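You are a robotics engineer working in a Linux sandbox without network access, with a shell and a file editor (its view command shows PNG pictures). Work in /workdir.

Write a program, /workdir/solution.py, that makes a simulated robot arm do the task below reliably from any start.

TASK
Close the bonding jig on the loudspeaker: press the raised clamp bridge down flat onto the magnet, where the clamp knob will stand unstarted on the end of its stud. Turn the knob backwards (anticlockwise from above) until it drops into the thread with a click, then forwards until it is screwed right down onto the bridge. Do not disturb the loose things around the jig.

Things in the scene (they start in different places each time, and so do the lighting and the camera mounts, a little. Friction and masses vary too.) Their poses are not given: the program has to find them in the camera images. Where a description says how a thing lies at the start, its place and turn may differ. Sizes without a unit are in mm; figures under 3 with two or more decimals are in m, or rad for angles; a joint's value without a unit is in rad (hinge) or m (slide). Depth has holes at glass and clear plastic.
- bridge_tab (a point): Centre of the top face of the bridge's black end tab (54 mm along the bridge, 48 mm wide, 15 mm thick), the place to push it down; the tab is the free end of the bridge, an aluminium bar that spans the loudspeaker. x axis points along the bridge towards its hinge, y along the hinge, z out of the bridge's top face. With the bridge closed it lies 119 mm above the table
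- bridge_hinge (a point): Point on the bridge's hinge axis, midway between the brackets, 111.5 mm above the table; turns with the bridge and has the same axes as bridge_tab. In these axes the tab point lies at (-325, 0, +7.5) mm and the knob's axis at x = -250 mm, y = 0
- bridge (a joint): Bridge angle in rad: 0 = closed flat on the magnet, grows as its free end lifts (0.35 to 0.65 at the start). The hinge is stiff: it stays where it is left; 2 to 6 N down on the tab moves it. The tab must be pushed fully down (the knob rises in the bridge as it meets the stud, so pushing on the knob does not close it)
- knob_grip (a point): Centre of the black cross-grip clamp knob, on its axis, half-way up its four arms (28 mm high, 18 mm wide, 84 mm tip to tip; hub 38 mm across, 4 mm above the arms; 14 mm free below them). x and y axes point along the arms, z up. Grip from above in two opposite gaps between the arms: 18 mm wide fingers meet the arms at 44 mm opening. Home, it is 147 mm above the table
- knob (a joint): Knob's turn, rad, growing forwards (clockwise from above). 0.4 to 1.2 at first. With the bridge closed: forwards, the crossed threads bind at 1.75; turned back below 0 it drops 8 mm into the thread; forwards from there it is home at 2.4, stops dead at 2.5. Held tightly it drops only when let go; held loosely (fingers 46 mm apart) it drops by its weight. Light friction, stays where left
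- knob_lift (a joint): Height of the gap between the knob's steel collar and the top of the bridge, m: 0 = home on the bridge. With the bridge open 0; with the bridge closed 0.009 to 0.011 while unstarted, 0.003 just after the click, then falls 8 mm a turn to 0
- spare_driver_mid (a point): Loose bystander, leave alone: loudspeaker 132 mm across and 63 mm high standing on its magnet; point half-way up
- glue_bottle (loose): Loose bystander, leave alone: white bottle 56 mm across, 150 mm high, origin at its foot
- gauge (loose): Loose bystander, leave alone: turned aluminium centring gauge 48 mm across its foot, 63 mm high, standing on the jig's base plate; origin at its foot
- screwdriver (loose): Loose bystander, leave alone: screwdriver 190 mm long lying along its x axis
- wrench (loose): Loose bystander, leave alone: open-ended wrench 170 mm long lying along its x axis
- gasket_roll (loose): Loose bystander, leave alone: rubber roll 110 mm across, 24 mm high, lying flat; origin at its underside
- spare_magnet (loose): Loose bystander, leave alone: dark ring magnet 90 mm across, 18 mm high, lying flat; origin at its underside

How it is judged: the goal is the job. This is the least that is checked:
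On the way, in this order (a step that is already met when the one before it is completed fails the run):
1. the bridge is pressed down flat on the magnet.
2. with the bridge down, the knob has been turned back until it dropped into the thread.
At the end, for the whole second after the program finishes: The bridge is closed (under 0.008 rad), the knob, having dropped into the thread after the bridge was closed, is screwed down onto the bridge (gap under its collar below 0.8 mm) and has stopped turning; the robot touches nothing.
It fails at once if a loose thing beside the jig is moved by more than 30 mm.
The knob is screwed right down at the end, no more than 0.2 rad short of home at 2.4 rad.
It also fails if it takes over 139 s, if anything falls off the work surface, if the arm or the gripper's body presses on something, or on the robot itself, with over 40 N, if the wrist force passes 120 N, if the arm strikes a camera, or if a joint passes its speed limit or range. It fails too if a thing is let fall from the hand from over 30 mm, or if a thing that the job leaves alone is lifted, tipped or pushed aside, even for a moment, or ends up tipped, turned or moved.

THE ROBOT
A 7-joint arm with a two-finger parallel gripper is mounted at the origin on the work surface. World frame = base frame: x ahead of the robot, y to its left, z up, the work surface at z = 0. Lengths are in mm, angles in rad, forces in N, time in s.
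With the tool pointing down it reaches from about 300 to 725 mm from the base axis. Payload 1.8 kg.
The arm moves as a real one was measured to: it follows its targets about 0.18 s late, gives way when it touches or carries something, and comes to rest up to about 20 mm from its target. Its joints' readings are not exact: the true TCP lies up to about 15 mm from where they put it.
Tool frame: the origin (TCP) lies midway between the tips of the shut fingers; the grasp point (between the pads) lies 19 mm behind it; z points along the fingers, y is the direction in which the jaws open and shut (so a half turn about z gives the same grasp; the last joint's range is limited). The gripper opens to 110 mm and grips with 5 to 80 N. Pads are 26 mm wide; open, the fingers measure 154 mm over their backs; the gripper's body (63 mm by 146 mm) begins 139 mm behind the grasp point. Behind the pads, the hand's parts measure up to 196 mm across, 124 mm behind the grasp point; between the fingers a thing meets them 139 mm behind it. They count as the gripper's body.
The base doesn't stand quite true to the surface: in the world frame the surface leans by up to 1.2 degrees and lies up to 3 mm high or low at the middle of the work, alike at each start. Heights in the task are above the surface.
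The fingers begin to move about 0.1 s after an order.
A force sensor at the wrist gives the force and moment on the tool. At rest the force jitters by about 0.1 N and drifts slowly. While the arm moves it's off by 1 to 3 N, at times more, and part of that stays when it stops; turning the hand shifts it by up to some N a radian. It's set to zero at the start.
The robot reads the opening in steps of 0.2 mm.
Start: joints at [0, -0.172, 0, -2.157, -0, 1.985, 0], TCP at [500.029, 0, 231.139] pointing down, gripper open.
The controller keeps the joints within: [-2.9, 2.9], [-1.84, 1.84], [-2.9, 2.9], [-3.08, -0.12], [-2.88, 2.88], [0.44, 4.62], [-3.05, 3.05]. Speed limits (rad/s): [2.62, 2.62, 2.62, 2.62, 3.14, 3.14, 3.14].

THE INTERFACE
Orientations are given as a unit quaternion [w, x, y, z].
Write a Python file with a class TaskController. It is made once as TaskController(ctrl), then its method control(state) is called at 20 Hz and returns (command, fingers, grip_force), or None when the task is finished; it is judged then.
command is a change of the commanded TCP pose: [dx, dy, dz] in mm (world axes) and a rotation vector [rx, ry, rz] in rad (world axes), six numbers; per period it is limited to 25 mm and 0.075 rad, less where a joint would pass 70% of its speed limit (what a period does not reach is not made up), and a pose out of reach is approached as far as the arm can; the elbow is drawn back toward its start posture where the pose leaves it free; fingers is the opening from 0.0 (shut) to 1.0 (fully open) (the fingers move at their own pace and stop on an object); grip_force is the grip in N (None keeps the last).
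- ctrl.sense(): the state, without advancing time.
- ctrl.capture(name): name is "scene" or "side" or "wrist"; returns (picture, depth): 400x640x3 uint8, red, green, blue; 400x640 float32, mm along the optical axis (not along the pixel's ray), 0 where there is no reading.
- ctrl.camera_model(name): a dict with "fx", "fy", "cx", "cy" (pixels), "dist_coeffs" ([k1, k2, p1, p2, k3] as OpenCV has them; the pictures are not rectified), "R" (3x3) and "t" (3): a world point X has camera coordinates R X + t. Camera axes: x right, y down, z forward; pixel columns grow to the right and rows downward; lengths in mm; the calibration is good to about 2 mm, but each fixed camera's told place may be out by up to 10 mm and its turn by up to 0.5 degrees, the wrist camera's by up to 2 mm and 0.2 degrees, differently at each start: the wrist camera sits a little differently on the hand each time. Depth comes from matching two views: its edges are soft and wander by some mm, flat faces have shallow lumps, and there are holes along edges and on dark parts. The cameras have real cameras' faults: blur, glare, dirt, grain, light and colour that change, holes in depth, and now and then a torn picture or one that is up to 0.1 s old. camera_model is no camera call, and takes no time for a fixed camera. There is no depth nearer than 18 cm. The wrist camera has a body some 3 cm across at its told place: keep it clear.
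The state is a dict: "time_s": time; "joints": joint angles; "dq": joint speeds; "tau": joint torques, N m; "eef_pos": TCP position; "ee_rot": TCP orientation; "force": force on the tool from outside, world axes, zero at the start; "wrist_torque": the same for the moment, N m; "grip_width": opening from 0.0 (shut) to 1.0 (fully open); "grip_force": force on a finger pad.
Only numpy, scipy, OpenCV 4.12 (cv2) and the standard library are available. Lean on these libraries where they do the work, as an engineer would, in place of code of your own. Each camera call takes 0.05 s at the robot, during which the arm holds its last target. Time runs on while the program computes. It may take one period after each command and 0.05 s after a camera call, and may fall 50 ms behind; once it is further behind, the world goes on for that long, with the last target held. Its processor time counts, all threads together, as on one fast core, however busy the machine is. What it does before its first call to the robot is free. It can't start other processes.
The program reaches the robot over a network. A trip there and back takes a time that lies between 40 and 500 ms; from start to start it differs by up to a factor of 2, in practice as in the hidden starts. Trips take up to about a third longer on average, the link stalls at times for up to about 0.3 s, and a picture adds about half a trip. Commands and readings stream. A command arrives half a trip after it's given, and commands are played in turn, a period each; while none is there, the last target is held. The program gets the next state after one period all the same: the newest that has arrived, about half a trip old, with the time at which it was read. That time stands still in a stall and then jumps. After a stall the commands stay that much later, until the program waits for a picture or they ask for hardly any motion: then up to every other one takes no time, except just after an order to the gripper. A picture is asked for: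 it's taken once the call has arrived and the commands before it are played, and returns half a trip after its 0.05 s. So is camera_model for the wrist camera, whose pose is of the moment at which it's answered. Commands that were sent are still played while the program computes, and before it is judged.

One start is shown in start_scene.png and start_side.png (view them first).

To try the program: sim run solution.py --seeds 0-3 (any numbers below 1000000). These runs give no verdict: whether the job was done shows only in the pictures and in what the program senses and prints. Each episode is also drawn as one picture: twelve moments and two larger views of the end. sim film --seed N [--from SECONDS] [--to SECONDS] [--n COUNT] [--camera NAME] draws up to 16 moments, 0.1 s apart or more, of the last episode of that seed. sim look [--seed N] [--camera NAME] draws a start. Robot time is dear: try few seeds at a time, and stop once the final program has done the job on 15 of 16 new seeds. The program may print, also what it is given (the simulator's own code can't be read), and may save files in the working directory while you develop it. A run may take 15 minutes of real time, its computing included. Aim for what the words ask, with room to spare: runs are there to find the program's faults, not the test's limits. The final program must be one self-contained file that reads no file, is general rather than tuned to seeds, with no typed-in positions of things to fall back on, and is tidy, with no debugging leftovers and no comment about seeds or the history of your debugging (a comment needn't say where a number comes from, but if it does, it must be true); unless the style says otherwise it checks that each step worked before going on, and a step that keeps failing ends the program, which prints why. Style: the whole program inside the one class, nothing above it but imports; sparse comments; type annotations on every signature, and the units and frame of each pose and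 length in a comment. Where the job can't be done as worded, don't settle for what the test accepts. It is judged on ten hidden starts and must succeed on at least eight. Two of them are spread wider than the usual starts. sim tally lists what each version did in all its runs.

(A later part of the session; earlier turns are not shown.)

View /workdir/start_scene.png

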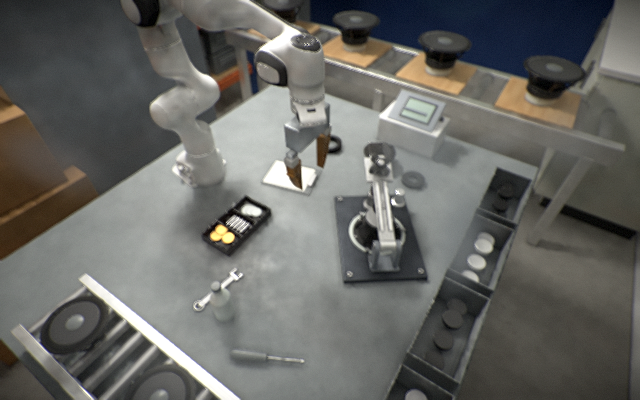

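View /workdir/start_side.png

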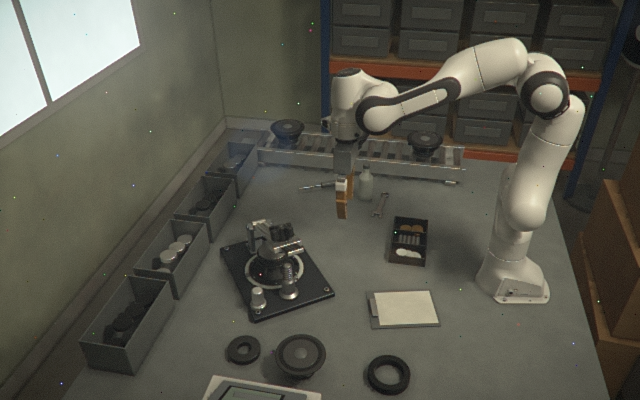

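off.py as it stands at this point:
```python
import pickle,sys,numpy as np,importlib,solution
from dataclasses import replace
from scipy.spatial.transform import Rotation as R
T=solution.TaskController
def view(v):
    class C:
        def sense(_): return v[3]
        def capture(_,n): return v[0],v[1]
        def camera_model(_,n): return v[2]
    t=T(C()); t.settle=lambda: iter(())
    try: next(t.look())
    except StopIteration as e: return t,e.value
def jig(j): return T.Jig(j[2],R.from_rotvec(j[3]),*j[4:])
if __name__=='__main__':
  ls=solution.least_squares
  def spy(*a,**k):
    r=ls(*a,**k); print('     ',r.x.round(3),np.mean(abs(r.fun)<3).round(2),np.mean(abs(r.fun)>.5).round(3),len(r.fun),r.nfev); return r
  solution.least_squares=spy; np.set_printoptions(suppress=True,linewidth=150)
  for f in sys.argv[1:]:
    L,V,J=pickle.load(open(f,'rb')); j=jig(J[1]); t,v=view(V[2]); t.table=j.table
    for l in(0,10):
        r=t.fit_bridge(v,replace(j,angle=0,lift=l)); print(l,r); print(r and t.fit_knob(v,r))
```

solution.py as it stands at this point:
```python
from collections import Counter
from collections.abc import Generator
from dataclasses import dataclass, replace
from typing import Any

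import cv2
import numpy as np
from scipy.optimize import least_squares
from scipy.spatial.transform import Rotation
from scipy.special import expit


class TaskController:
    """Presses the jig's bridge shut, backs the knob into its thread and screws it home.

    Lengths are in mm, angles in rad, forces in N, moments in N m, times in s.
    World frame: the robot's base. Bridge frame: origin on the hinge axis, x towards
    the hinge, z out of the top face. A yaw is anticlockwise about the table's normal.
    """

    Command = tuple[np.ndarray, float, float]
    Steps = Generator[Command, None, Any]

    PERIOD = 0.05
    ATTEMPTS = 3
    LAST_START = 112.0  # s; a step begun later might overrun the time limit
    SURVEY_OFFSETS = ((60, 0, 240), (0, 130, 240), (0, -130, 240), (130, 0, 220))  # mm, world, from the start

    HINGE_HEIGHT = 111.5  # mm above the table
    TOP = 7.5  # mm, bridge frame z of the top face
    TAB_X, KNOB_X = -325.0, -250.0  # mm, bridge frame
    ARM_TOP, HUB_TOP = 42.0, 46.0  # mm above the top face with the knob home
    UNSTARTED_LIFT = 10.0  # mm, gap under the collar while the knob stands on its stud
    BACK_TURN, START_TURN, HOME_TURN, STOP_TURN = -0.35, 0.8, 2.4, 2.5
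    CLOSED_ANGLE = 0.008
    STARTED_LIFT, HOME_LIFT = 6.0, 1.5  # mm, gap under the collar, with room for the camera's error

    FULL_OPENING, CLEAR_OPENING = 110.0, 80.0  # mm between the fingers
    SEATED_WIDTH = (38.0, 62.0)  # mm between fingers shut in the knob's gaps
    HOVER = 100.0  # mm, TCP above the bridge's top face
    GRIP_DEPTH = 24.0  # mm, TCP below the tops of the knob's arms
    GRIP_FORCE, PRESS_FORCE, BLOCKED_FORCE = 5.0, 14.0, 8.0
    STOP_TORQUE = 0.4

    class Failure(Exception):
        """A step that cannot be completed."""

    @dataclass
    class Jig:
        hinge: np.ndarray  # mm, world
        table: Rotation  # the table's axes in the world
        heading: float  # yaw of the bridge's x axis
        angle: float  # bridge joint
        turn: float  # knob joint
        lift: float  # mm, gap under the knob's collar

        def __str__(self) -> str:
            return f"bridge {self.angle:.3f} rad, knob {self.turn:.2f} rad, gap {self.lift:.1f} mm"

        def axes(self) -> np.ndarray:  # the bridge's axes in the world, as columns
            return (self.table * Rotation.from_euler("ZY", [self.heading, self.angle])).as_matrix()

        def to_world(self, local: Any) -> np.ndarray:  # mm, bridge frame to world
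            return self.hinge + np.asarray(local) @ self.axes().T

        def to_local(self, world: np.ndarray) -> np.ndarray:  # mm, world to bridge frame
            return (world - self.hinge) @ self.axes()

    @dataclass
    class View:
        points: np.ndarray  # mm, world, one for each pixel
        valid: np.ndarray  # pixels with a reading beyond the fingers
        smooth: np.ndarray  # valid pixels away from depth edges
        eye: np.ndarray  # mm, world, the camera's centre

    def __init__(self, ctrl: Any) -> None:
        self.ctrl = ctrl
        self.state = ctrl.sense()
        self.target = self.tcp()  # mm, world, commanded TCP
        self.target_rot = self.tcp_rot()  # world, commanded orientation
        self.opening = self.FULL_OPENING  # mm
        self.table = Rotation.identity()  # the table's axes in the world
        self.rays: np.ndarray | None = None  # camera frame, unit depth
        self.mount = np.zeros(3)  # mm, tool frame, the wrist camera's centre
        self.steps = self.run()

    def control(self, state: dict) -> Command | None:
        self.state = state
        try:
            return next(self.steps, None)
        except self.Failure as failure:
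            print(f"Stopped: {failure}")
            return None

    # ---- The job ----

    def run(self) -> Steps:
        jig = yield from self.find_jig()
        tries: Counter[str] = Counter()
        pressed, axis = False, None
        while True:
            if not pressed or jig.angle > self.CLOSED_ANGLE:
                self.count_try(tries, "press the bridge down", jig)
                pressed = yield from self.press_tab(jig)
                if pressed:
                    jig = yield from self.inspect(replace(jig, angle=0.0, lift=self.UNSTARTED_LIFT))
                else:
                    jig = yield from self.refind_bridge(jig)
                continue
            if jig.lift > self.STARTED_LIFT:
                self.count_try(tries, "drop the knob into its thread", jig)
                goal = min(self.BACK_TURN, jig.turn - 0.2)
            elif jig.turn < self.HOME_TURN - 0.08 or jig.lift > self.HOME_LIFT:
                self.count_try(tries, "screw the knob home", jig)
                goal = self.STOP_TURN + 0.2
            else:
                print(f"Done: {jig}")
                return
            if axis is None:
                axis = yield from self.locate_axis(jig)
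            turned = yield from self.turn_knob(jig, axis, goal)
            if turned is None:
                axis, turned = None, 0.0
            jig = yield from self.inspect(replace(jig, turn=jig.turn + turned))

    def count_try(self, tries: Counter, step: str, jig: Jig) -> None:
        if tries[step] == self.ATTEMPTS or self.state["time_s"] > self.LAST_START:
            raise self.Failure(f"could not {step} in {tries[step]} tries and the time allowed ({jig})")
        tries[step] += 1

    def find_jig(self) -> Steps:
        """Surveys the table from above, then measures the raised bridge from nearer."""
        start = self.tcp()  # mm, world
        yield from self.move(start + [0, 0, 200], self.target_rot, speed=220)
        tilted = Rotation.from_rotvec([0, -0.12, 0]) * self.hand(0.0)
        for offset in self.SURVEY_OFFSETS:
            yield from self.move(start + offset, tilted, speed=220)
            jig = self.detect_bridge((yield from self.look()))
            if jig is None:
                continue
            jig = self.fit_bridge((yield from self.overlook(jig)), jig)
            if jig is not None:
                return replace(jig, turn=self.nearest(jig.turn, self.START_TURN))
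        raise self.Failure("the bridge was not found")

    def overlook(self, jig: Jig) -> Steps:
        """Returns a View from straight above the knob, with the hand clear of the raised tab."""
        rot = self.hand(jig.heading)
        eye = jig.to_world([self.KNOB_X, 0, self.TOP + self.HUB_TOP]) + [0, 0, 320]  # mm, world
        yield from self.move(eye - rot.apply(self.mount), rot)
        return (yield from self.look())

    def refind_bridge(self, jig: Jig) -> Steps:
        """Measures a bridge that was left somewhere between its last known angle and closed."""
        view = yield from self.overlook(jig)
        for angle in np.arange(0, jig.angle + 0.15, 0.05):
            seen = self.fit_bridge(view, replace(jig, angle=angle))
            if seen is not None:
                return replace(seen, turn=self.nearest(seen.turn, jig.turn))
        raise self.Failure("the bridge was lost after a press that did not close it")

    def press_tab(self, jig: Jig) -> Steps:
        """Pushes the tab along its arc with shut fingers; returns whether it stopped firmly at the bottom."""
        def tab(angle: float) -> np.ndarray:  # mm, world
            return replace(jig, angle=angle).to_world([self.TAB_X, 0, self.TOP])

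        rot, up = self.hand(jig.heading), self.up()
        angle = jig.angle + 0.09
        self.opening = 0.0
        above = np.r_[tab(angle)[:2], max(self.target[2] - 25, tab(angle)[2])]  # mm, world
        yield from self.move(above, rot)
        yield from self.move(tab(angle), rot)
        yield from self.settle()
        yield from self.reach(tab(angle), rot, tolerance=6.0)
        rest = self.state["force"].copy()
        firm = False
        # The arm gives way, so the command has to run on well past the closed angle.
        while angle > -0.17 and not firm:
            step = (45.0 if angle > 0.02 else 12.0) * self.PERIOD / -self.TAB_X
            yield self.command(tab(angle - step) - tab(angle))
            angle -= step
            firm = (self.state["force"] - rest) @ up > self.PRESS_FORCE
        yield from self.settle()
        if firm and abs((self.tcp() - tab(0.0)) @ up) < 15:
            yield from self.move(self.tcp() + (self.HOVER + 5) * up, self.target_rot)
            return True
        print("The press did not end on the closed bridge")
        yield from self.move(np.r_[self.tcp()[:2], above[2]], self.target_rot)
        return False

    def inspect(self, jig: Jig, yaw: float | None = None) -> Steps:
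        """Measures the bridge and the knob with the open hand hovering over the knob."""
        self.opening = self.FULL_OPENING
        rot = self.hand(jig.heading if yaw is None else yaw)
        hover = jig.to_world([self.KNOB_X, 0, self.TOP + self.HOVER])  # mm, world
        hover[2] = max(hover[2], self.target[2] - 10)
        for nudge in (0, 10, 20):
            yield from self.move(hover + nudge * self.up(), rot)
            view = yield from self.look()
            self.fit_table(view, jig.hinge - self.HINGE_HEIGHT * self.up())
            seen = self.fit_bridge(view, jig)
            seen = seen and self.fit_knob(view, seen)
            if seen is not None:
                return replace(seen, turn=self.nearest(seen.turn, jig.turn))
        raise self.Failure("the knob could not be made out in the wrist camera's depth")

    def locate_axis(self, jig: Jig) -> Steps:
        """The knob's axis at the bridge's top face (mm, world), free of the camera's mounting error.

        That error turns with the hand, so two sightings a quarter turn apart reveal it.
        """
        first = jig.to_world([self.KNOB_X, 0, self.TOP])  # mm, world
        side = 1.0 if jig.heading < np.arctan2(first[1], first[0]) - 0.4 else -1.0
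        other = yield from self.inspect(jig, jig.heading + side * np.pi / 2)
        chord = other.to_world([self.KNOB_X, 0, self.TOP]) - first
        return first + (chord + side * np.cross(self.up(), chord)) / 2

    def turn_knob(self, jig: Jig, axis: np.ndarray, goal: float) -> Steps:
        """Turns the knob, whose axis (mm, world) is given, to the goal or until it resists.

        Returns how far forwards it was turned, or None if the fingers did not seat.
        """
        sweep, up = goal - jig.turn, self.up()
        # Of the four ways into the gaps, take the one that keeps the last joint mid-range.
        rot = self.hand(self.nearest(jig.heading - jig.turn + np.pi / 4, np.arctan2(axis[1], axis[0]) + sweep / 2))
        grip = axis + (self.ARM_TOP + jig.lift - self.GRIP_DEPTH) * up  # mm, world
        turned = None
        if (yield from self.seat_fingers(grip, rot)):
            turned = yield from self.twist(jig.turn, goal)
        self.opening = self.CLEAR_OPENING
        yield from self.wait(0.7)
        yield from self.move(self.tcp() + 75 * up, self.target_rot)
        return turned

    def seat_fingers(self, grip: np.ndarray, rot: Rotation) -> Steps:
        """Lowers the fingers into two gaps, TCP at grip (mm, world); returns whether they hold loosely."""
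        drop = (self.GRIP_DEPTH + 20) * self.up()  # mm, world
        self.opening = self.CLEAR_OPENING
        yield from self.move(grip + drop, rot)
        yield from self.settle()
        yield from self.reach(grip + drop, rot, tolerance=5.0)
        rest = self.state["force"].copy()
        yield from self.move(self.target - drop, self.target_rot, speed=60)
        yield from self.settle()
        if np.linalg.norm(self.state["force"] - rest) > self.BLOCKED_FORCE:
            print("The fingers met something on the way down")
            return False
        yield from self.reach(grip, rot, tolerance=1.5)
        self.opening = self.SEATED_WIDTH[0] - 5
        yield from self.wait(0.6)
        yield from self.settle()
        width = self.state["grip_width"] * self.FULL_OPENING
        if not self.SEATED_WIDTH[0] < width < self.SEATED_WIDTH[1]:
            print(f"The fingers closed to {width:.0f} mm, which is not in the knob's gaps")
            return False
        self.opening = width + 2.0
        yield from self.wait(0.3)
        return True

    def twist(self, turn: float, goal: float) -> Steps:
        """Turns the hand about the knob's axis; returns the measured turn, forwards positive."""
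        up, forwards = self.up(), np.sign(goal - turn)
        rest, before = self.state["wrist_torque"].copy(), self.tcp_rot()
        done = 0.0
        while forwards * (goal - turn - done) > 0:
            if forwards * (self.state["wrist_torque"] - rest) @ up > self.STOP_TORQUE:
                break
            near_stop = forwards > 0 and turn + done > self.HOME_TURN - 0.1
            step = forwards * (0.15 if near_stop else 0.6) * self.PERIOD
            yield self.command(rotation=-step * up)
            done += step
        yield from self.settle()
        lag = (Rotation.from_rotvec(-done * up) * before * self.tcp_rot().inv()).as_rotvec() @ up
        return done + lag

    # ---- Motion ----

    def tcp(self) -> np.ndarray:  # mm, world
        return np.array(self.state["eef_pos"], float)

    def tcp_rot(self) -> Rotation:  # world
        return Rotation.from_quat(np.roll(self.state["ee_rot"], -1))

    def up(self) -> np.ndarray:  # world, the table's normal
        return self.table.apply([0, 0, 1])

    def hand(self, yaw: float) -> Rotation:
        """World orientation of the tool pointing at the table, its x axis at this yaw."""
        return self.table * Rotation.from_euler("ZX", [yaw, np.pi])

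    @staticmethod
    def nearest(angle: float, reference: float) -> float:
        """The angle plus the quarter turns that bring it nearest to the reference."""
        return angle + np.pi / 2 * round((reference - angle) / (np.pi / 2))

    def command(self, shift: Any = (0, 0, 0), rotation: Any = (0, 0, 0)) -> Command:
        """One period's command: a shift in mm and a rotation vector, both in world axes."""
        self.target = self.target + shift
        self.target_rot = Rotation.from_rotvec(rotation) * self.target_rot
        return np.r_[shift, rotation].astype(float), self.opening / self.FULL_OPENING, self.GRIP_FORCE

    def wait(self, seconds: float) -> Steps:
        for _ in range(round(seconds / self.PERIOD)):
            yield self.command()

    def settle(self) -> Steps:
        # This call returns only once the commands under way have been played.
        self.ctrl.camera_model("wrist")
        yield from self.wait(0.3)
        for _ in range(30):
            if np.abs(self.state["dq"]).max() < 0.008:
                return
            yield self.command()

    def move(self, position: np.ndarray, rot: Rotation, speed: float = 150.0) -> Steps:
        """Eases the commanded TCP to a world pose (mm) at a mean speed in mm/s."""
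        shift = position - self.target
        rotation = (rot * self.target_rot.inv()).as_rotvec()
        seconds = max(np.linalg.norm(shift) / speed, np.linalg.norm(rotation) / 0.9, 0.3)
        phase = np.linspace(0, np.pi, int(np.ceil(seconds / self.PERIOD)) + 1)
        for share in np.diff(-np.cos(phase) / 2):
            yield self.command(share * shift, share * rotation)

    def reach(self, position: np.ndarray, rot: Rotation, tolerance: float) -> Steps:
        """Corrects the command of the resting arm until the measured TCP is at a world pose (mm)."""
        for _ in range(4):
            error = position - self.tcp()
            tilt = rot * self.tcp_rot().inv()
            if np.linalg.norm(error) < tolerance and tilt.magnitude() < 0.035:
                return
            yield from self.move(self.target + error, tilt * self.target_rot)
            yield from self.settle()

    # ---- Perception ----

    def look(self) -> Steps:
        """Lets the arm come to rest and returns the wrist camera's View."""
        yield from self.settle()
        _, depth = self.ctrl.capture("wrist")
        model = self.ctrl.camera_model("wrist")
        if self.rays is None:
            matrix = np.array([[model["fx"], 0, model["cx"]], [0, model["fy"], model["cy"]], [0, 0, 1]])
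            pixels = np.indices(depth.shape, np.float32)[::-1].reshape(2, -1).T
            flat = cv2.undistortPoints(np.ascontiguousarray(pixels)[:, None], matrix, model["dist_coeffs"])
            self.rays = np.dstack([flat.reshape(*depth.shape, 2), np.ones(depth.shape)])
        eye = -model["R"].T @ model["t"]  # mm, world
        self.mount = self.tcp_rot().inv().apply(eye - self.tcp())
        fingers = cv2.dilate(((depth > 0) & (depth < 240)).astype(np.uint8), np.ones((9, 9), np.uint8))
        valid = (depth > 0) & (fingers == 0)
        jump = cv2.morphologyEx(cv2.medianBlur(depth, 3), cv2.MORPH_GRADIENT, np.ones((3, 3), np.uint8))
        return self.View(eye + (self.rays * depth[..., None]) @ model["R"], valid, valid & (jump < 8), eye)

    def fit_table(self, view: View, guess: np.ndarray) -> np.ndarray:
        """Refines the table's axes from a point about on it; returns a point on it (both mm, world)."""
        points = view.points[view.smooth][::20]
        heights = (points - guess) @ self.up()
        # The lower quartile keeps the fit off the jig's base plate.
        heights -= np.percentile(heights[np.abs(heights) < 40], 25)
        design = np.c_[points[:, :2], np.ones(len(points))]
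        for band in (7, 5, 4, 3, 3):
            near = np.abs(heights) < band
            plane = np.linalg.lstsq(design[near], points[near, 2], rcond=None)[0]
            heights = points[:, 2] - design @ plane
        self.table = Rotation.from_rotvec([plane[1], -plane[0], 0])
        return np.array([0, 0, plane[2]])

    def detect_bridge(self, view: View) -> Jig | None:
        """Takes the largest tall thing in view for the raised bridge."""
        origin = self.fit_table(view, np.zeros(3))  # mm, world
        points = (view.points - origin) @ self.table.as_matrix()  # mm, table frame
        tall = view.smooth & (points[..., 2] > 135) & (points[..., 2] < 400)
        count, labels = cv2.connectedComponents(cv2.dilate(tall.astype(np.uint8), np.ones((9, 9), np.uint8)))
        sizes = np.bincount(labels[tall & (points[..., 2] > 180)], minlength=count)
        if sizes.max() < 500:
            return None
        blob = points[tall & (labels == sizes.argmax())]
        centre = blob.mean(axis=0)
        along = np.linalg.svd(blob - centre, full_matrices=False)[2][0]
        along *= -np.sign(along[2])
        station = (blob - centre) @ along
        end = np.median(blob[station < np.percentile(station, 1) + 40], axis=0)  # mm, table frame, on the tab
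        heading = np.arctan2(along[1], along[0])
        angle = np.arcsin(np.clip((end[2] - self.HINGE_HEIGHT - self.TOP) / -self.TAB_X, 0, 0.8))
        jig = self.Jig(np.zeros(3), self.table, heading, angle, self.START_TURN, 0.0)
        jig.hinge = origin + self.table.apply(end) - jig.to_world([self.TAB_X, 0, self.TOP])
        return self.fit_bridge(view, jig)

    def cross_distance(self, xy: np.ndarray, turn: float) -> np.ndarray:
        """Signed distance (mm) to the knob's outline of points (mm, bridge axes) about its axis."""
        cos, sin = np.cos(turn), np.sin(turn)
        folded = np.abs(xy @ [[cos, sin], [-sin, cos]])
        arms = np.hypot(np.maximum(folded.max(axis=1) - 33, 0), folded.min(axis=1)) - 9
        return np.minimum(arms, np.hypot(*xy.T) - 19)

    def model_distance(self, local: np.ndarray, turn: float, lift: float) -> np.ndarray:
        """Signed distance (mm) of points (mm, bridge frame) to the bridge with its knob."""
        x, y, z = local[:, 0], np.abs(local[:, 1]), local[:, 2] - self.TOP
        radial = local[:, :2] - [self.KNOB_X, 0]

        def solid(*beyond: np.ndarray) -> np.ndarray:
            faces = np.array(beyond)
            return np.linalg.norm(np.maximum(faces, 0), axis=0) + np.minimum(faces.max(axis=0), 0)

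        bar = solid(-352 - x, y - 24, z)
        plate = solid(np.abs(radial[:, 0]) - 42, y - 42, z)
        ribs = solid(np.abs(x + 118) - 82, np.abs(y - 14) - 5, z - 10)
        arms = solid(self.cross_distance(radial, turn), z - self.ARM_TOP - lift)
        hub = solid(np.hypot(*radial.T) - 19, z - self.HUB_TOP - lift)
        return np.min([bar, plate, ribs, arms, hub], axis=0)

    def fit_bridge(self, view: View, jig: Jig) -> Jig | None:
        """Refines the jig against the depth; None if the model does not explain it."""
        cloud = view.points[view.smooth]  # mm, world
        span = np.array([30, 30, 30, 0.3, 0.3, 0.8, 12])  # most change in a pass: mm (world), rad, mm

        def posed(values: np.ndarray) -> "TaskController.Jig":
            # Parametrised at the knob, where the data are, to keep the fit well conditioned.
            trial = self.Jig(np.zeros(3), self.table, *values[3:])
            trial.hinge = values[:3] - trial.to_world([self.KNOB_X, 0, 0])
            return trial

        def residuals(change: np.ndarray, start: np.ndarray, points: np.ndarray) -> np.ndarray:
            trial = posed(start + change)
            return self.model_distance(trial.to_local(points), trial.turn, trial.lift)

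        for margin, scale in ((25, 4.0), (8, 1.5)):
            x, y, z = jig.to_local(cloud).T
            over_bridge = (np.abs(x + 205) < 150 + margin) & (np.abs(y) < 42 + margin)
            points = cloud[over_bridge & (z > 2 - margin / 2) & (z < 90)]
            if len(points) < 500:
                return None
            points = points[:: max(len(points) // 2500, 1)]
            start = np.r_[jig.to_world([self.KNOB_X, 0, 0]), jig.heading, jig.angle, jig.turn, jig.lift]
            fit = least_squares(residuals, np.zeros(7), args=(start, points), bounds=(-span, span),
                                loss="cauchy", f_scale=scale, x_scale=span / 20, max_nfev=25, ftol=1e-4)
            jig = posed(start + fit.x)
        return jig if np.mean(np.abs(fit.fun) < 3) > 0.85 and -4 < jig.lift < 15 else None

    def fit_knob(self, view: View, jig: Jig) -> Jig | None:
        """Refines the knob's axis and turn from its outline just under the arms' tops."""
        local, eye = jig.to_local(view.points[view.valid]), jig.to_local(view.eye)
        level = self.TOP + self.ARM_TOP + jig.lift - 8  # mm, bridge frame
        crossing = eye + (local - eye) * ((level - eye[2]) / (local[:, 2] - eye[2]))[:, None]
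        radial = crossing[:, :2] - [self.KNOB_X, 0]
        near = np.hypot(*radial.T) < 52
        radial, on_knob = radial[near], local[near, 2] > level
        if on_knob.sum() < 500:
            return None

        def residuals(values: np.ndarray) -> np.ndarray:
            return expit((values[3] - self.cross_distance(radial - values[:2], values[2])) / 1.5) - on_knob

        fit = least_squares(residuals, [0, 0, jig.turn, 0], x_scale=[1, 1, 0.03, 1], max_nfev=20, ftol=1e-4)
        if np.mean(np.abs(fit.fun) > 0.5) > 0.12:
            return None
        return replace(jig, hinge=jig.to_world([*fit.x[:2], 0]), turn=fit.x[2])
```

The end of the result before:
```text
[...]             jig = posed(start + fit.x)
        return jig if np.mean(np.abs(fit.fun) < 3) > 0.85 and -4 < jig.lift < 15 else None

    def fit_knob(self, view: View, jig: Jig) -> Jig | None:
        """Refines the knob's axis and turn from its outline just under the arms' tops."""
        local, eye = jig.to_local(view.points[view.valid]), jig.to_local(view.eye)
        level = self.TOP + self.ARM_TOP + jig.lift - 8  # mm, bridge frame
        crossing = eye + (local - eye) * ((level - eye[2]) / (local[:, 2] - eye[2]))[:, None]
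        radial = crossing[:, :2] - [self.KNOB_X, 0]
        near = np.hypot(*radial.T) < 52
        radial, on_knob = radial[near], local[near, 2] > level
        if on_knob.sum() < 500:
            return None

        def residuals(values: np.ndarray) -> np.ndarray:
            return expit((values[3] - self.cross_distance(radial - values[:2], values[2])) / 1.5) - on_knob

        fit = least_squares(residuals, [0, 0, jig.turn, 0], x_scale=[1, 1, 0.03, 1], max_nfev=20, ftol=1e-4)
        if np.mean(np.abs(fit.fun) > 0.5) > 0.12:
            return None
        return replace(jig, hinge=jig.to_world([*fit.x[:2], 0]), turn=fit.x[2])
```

```bash
cd /workdir; cat > ed.py <<'E'
s=open('solution.py').read()
def rep(x,y):
    global s
    assert s.count(x)==1,x
    s=s.replace(x,y)
rep('''        seconds = max(np.linalg.norm(shift)''','''        yaw_change = rot.as_euler("ZYX")[0] - self.target_rot.as_euler("ZYX")[0]
        if abs(yaw_change) > np.pi / 2 and yaw_change * rotation[2] < 0:
            # The short way round would run into the last joint's limit.
            rotation *= 1 - 2 * np.pi / np.linalg.norm(rotation)
        seconds = max(np.linalg.norm(shift)''')
rep("        shift = position - self.target\n","        shift = position - self.target  # mm, world\n")
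rep("            error = position - self.tcp()\n","            error = position - self.tcp()  # mm, world\n")
rep("[self.KNOB_X, 0, self.TOP]) - first\n","[self.KNOB_X, 0, self.TOP]) - first  # mm, world\n")
rep('''            above = ''' if False else '''        local, eye = jig.to_local(view.points[view.valid]), jig.to_local(view.eye)
''','''        local, eye = jig.to_local(view.points[view.valid]), jig.to_local(view.eye)  # mm, bridge frame
''')
open('solution.py','w').write(s)
E
python3 ed.py; python3 - <<'E'
from off import *
L,V,J=pickle.load(open('d/r24309466.pkl','rb')); t,v=view(V[0]); t.table=R.from_rotvec([.02,.01,0])
for a,b in[(-2.43,1.0),(2.3,-1.2),(-1.5,1.6),(-1.6,1.56),(0,.1)]:
    t.target_rot=t.hand(a); c=np.array([x[0] for x in t.move(t.target,t.hand(b))])
    print(a,b,c[:,5].sum().round(3),abs(c[:,5]).max().round(3),(t.target_rot*t.hand(b).inv()).magnitude().round(6))
E
sim run solution.py --seeds 100-107
```

```text
seed 100: ran (61.18 s, 0.75 s of it while the program computed)
  peaks (forces smoothed over 0.04 s; joint_speed as a share of its limit): {'wrist_N': 19.56, 'joint_speed': 0.44}
  printed:
    Done: bridge -0.003 rad, knob 2.51 rad, gap -0.2 mm
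seed 101: ran (62.24 s, 0.78 s of it while the program computed)
  peaks (forces smoothed over 0.04 s; joint_speed as a share of its limit): {'wrist_N': 19.3, 'joint_speed': 0.44}
  printed:
    Done: bridge -0.003 rad, knob 2.49 rad, gap -0.5 mm
seed 102: ran (65.18 s, 0.93 s of it while the program computed)
  peaks (forces smoothed over 0.04 s; joint_speed as a share of its limit): {'wrist_N': 20.16, 'joint_speed': 0.44}
  printed:
    Done: bridge -0.003 rad, knob 2.50 rad, gap -0.1 mm
seed 103: ran (63.63 s, 0.88 s of it while the program computed)
  peaks (forces smoothed over 0.04 s; joint_speed as a share of its limit): {'wrist_N': 20.42, 'joint_speed': 0.45}
  printed:
    Done: bridge -0.003 rad, knob 2.51 rad, gap -0.0 mm
seed 104: ran (58.51 s, 0.82 s of it while the program computed)
  peaks (forces smoothed over 0.04 s; joint_speed as a share of its limit): {'wrist_N': 18.54, 'joint_speed': 0.45}
  printed:
    Done: bridge -0.003 rad, knob 2.50 rad, gap -0.1 mm
seed 105: ran (70.33 s, 0.81 s of it while the program computed)
  peaks (forces smoothed over 0.04 s; joint_speed as a share of its limit): {'wrist_N': 21.98, 'joint_speed': 0.44}
  printed:
    Done: bridge -0.003 rad, knob 2.49 rad, gap -0.2 mm
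seed 106: ran (60.88 s, 0.74 s of it while the program computed)
  peaks (forces smoothed over 0.04 s; joint_speed as a share of its limit): {'wrist_N': 19.29, 'joint_speed': 0.45}
  printed:
    Done: bridge -0.003 rad, knob 2.49 rad, gap -0.6 mm
seed 107: ran (70.62 s, 1.08 s of it while the program computed)
  peaks (forces smoothed over 0.04 s; joint_speed as a share of its limit): {'wrist_N': 20.94, 'joint_speed': 0.45}
  printed:
    Done: bridge -0.003 rad, knob 2.51 rad, gap -0.4 mm
seed 100 drawn, picture: /workdir/pics/film_23_100.png
seed 101 drawn, picture: /workdir/pics/film_23_101.png
seed 102 drawn, picture: /workdir/pics/film_23_102.png
seed 103 drawn, picture: /workdir/pics/film_23_103.png
seed 104 drawn, picture: /workdir/pics/film_23_104.png
seed 105 drawn, picture: /workdir/pics/film_23_105.png
seed 106 drawn, picture: /workdir/pics/film_23_106.png
seed 107 drawn, picture: /workdir/pics/film_23_107.png
8 run
Traceback (most recent call last):
  File "<stdin>", line 5, in <module>
AttributeError: 'float' object has no attribute 'round'
```

```bash
cd /workdir; python3 - <<'E'
from off import *
L,V,J=pickle.load(open('d/r24309466.pkl','rb')); t,v=view(V[0]); t.table=R.from_rotvec([.02,.01,0])
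for a,b in[(-2.43,1.0),(2.3,-1.2),(-1.5,1.6),(-1.6,1.56),(0,.1)]:
    t.target_rot=t.hand(a); c=np.array([x[0] for x in t.move(t.target,t.hand(b))])
    print(a,b,c[:,5].sum().round(3),abs(c[:,5]).max().round(3),round((t.target_rot*t.hand(b).inv()).magnitude(),6))
E
sim run solution.py --seeds 108-115; python3 - <<'E'
import cv2,glob,numpy as np
fs=[glob.glob(f'/workdir/pics/film_*_{s}.png')[0] for s in range(100,116)]
for k in (0,1):
    T=[]
    for f in fs[8*k:8*k+8]:
        im=cv2.imread(f); T.append(np.hstack([cv2.resize(im[:225,:300],(400,300)),cv2.resize(im[450:675,900:],(400,300)),cv2.resize(im[675:,:600],(400,300)),im[825:1125,660:1060]]))
    cv2.imwrite(f'/workdir/pics/end{k}.png',np.vstack(T))
E
```

View /workdir/pics/end0.png

View /workdir/pics/end1.png

```text
-2.43 1.0 3.429 0.07 0.0
2.3 -1.2 -3.499 0.07 0.0
-1.5 1.6 3.099 0.071 0.0
-1.6 1.56 3.159 0.07 0.0
0 0.1 0.1 0.025 0.0
seed 108: ran (60.75 s, 0.87 s of it while the program computed)
  peaks (forces smoothed over 0.04 s; joint_speed as a share of its limit): {'wrist_N': 19.15, 'joint_speed': 0.44}
  printed:
    Done: bridge -0.004 rad, knob 2.50 rad, gap -0.2 mm
seed 109: ran (66.89 s, 0.78 s of it while the program computed)
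  peaks (forces smoothed over 0.04 s; joint_speed as a share of its limit): {'wrist_N': 20.5, 'joint_speed': 0.44}
  printed:
    Done: bridge -0.004 rad, knob 2.50 rad, gap -0.2 mm
seed 110: ran (58.33 s, 0.75 s of it while the program computed)
  peaks (forces smoothed over 0.04 s; joint_speed as a share of its limit): {'wrist_N': 19.39, 'joint_speed': 0.44}
  printed:
    Done: bridge -0.004 rad, knob 2.50 rad, gap -0.4 mm
seed 111: ran (61.72 s, 0.79 s of it while the program computed)
  peaks (forces smoothed over 0.04 s; joint_speed as a share of its limit): {'wrist_N': 18.69, 'joint_speed': 0.45}
  printed:
    Done: bridge -0.003 rad, knob 2.49 rad, gap -0.6 mm
seed 112: ran (64.3 s, 0.78 s of it while the program computed)
  peaks (forces smoothed over 0.04 s; joint_speed as a share of its limit): {'wrist_N': 20.65, 'joint_speed': 0.46}
  printed:
    Done: bridge -0.004 rad, knob 2.51 rad, gap -0.1 mm
seed 113: ran (69.33 s, 0.88 s of it while the program computed)
  peaks (forces smoothed over 0.04 s; joint_speed as a share of its limit): {'wrist_N': 21.65, 'joint_speed': 0.45}
  printed:
    Done: bridge -0.003 rad, knob 2.50 rad, gap -0.2 mm
seed 114: ran (60.71 s, 0.73 s of it while the program computed)
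  peaks (forces smoothed over 0.04 s; joint_speed as a share of its limit): {'wrist_N': 19.25, 'joint_speed': 0.45}
  printed:
    Done: bridge -0.004 rad, knob 2.50 rad, gap -0.2 mm
seed 115: ran (66.52 s, 0.77 s of it while the program computed)
  peaks (forces smoothed over 0.04 s; joint_speed as a share of its limit): {'wrist_N': 21.53, 'joint_speed': 0.45}
  printed:
    Done: bridge -0.003 rad, knob 2.49 rad, gap -0.1 mm
seed 108 drawn, picture: /workdir/pics/film_31_108.png
seed 109 drawn, picture: /workdir/pics/film_31_109.png
seed 110 drawn, picture: /workdir/pics/film_31_110.png
seed 111 drawn, picture: /workdir/pics/film_31_111.png
seed 112 drawn, picture: /workdir/pics/film_31_112.png
seed 113 drawn, picture: /workdir/pics/film_31_113.png
seed 114 drawn, picture: /workdir/pics/film_31_114.png
seed 115 drawn, picture: /workdir/pics/film_31_115.png
8 run
```

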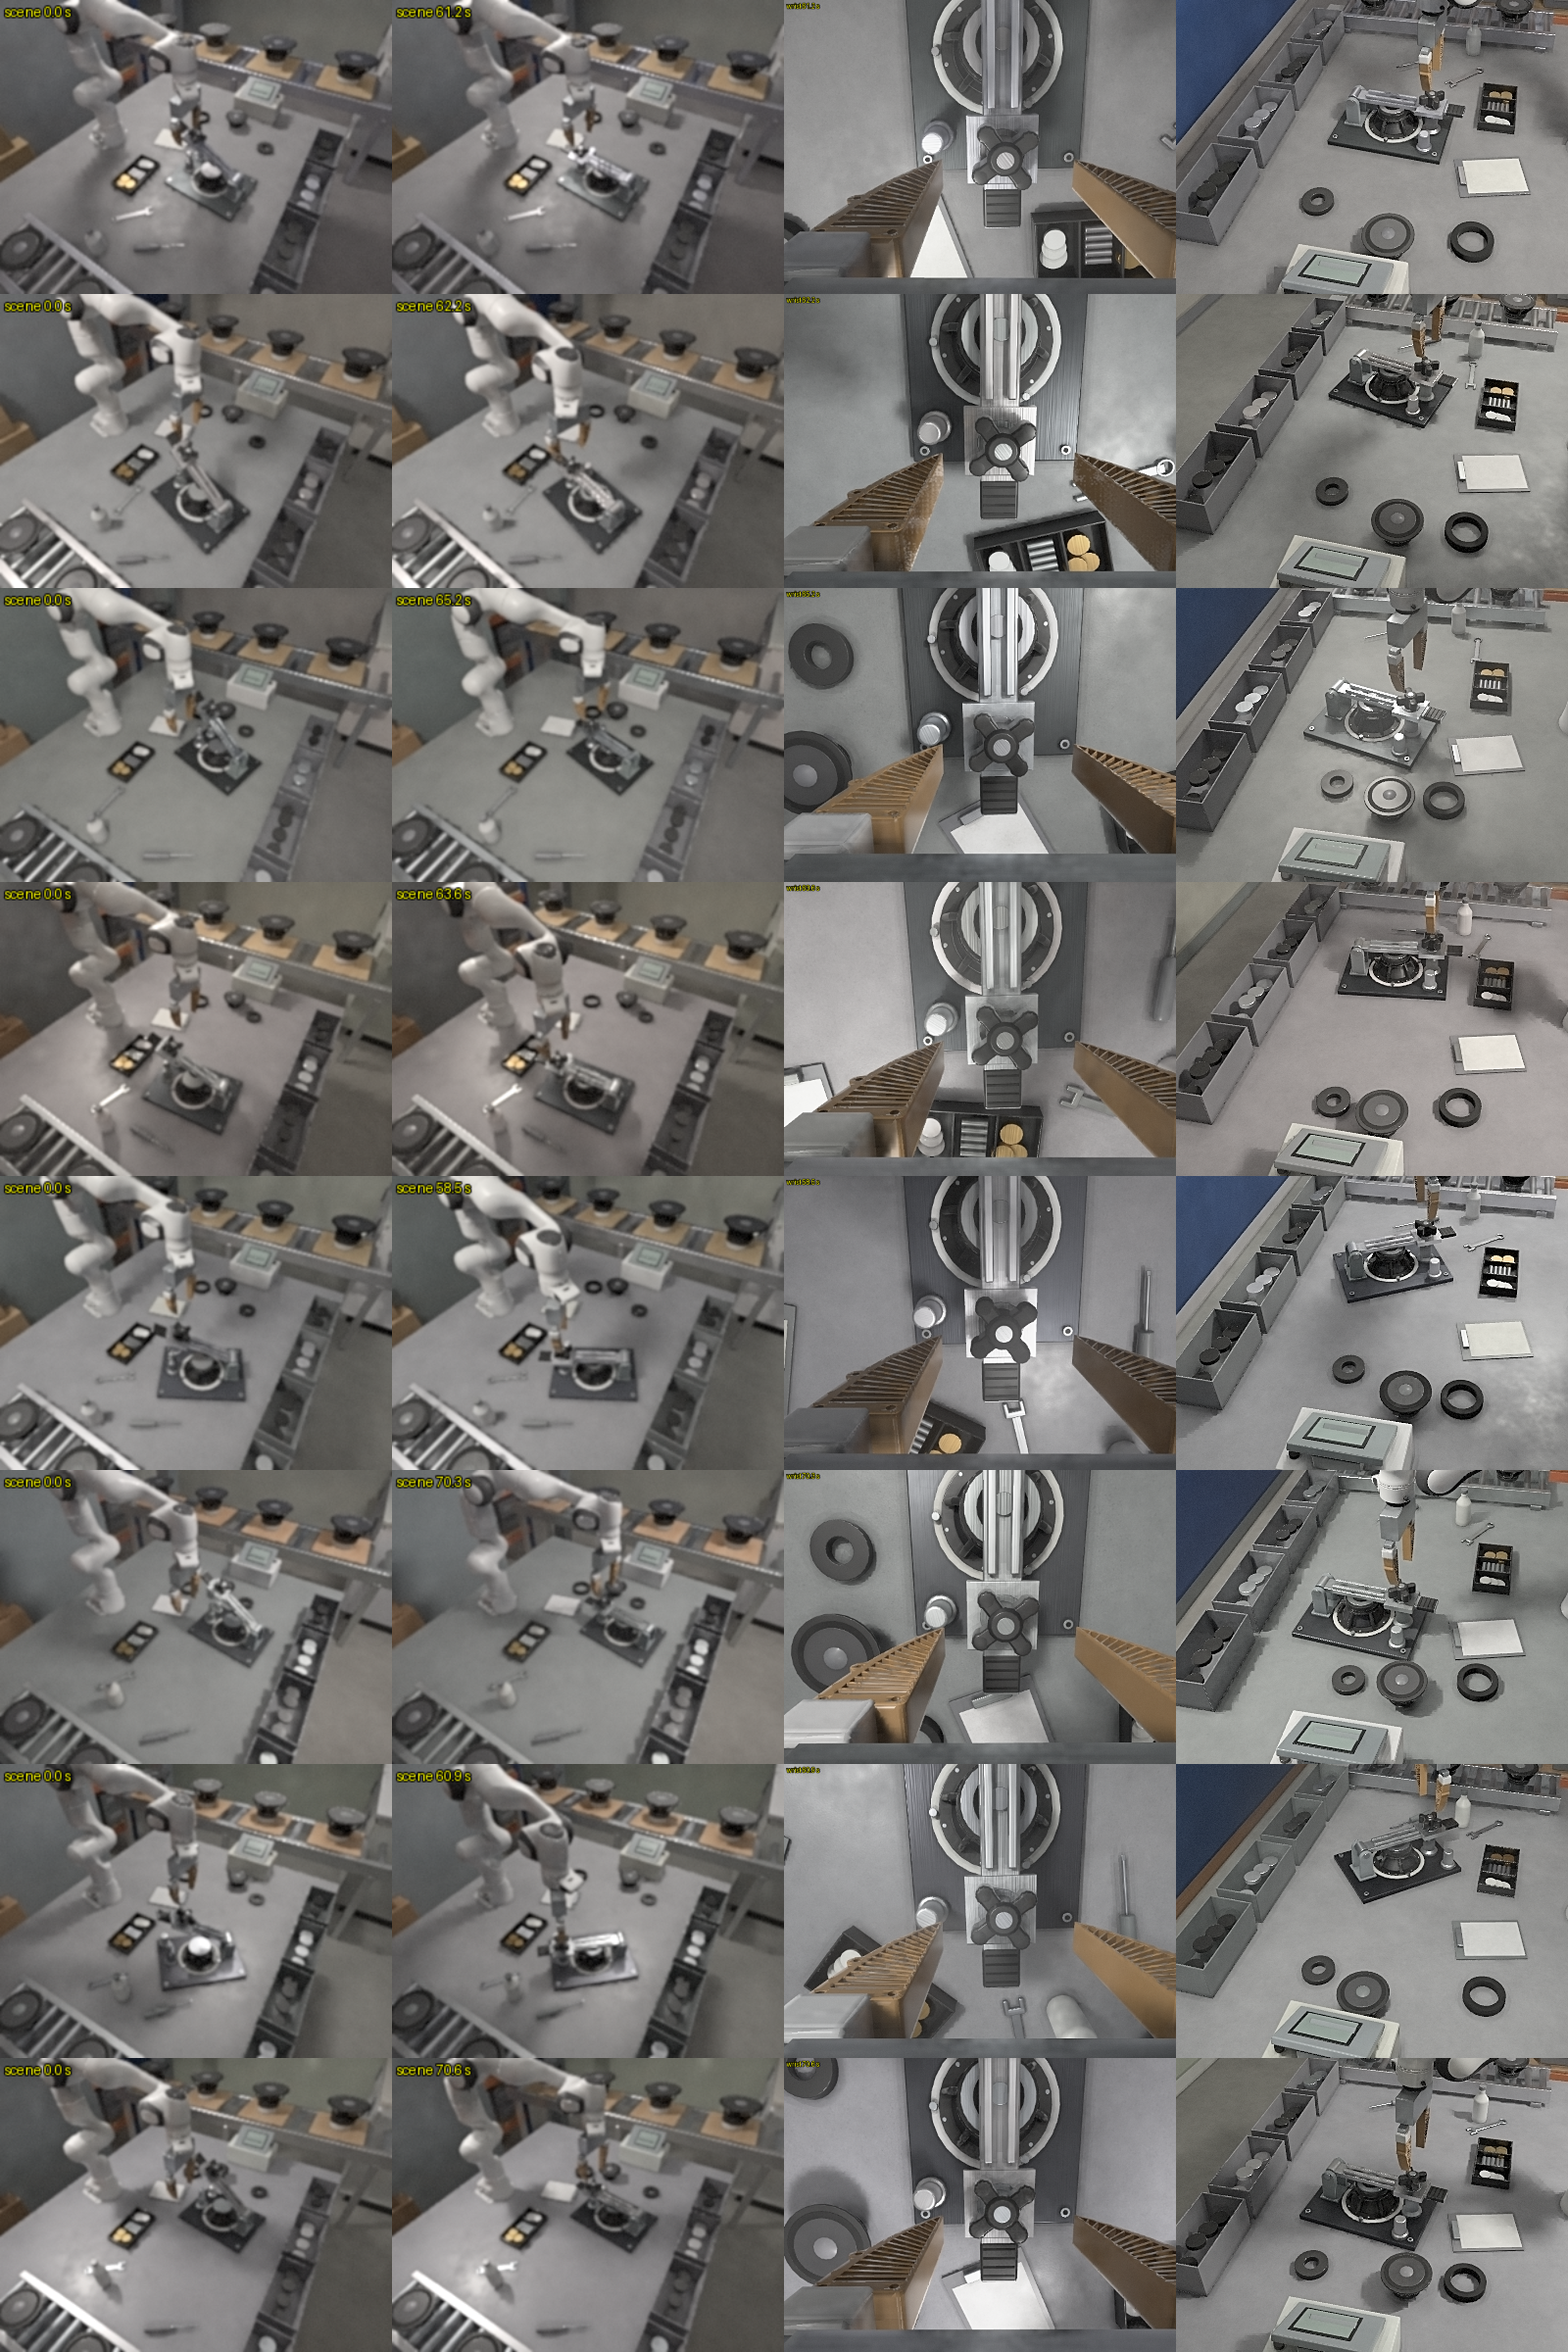

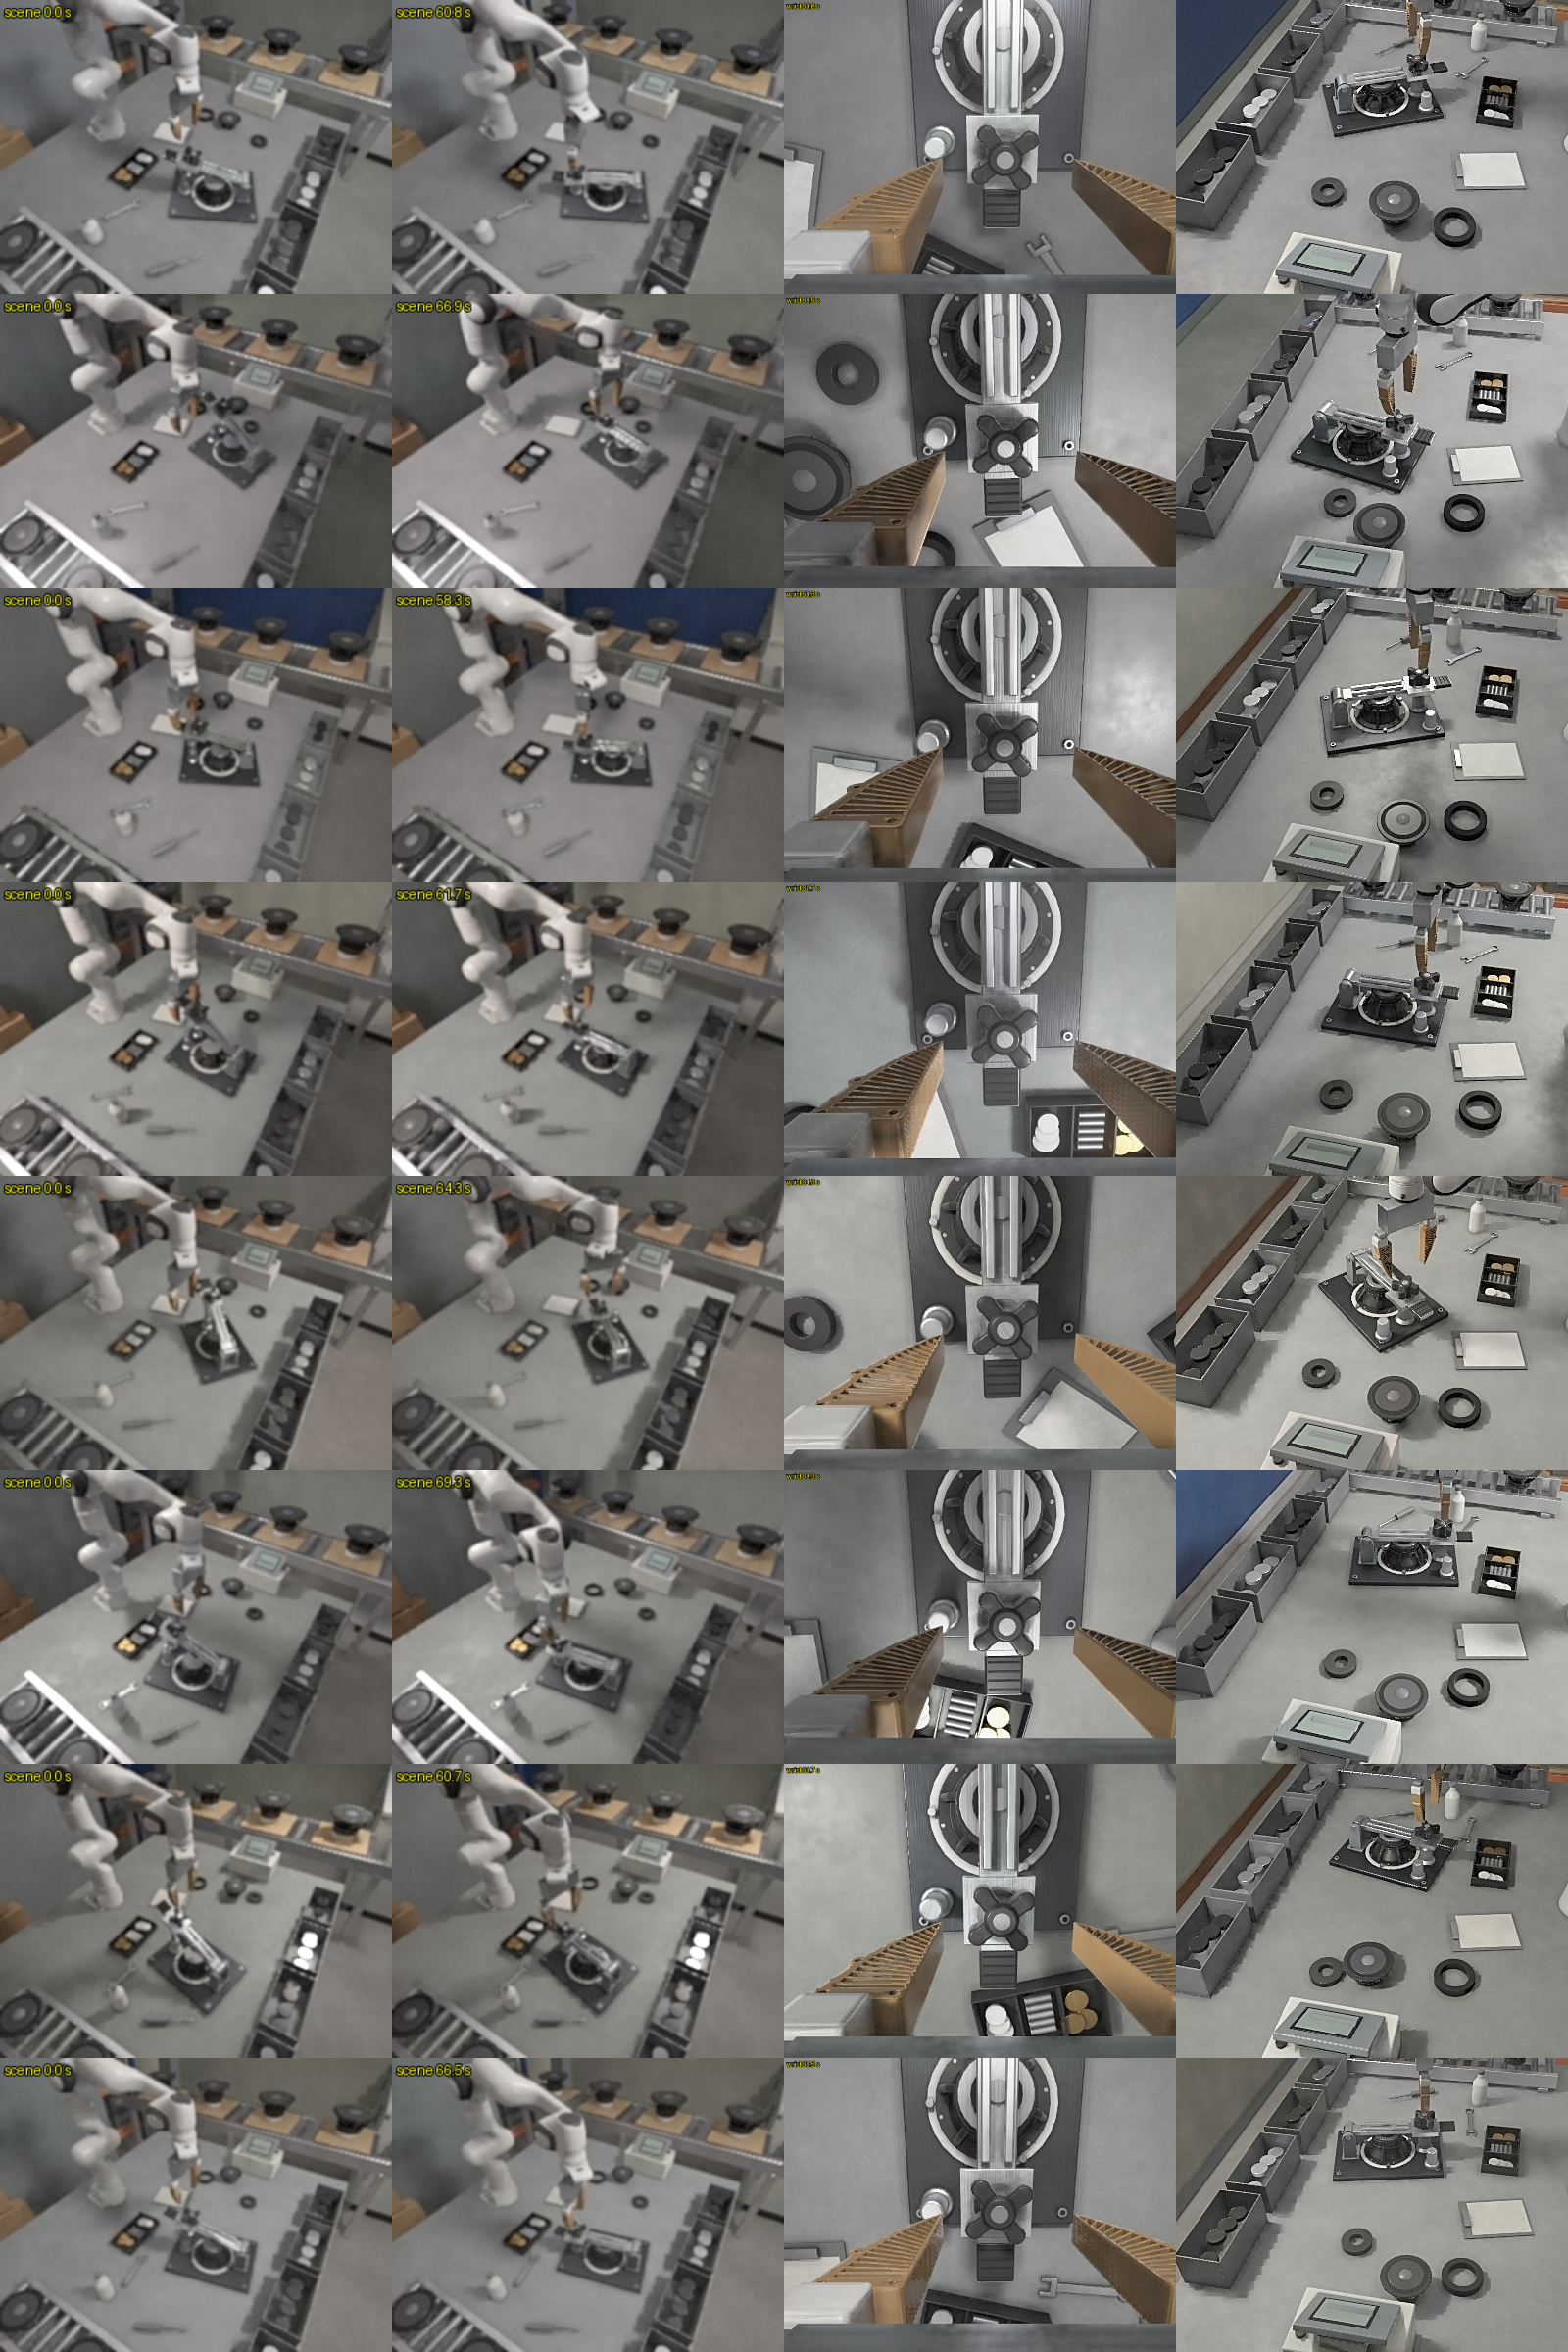

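```bash
cd /workdir; sim tally; sim film --seed 111 --from 0 --to 20 --n 16 --camera side; mkdir -p dev; mv probe.py v.py g.py tail.py tr.py ov.py off.py basin.py tb.py ed.py fault.py dbg.py dbgf.py d dev/; ls -t pics | head -1; cp "pics/$(ls -t pics | head -1)" dev/last.png
```

View /workdir/dev/last.png

```text
version 1, probe.py: 6 runs, on seeds 0-5; peak wrist force 2 N, highest fall 0 mm, largest shift of a thing to be left alone 0 mm
version 2, dbg.py: 2 runs, on seeds 0-1; peak wrist force 21 N, highest fall 0 mm, largest shift of a thing to be left alone 0 mm
version 3, dbg.py: 3 runs, on seeds 0,4-5; peak wrist force 21 N, highest fall 0 mm, largest shift of a thing to be left alone 0 mm
version 4, dbg.py: 3 runs, on seeds 0,4-5; peak wrist force 20 N, highest fall 0 mm, largest shift of a thing to be left alone 0 mm
version 5, dbgf.py: 1 runs, on seeds 2; peak wrist force 19 N, highest fall 0 mm, largest shift of a thing to be left alone 0 mm
version 6, solution.py as it stands: 16 runs, on seeds 100-115; peak wrist force 22 N, highest fall 0 mm, largest shift of a thing to be left alone 0 mm
picture: /workdir/pics/part_0_111.png
part_0_111.png
```

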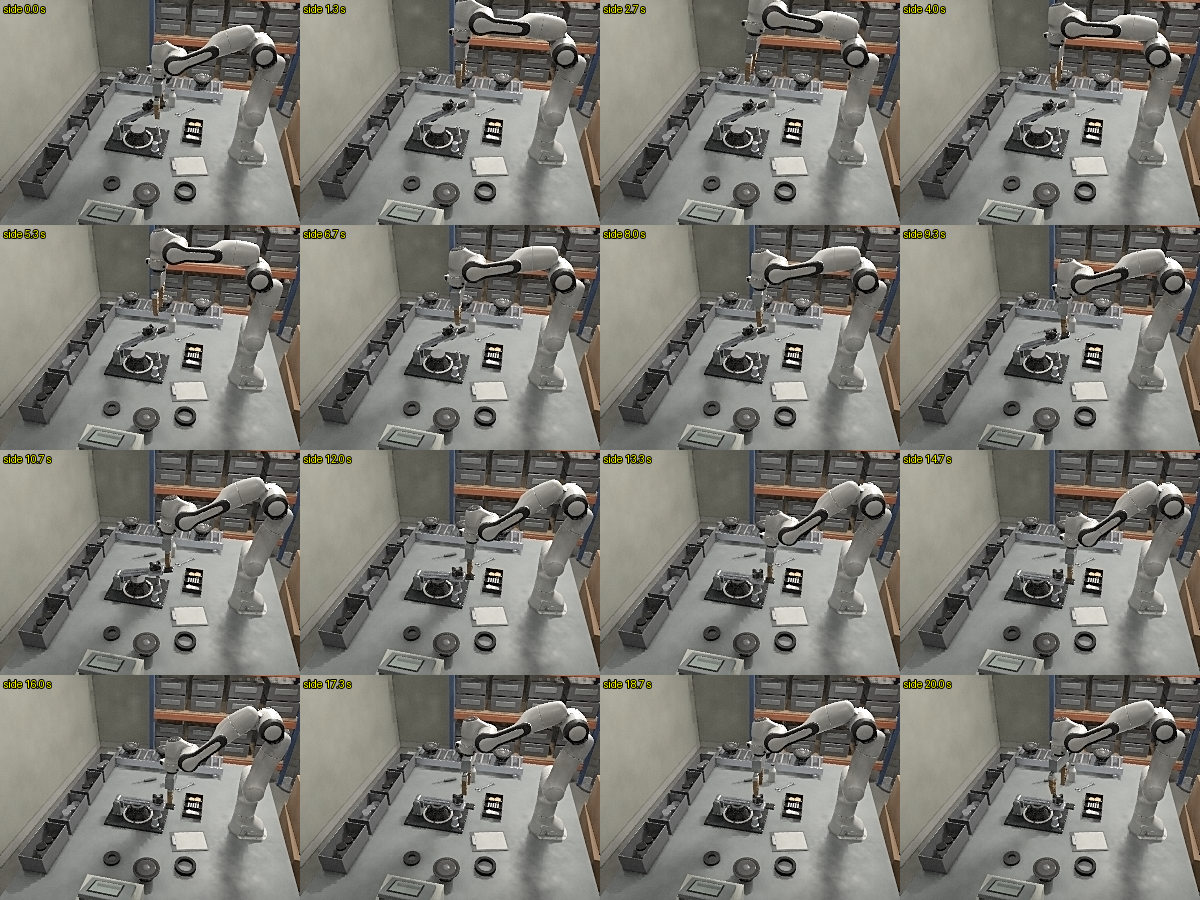

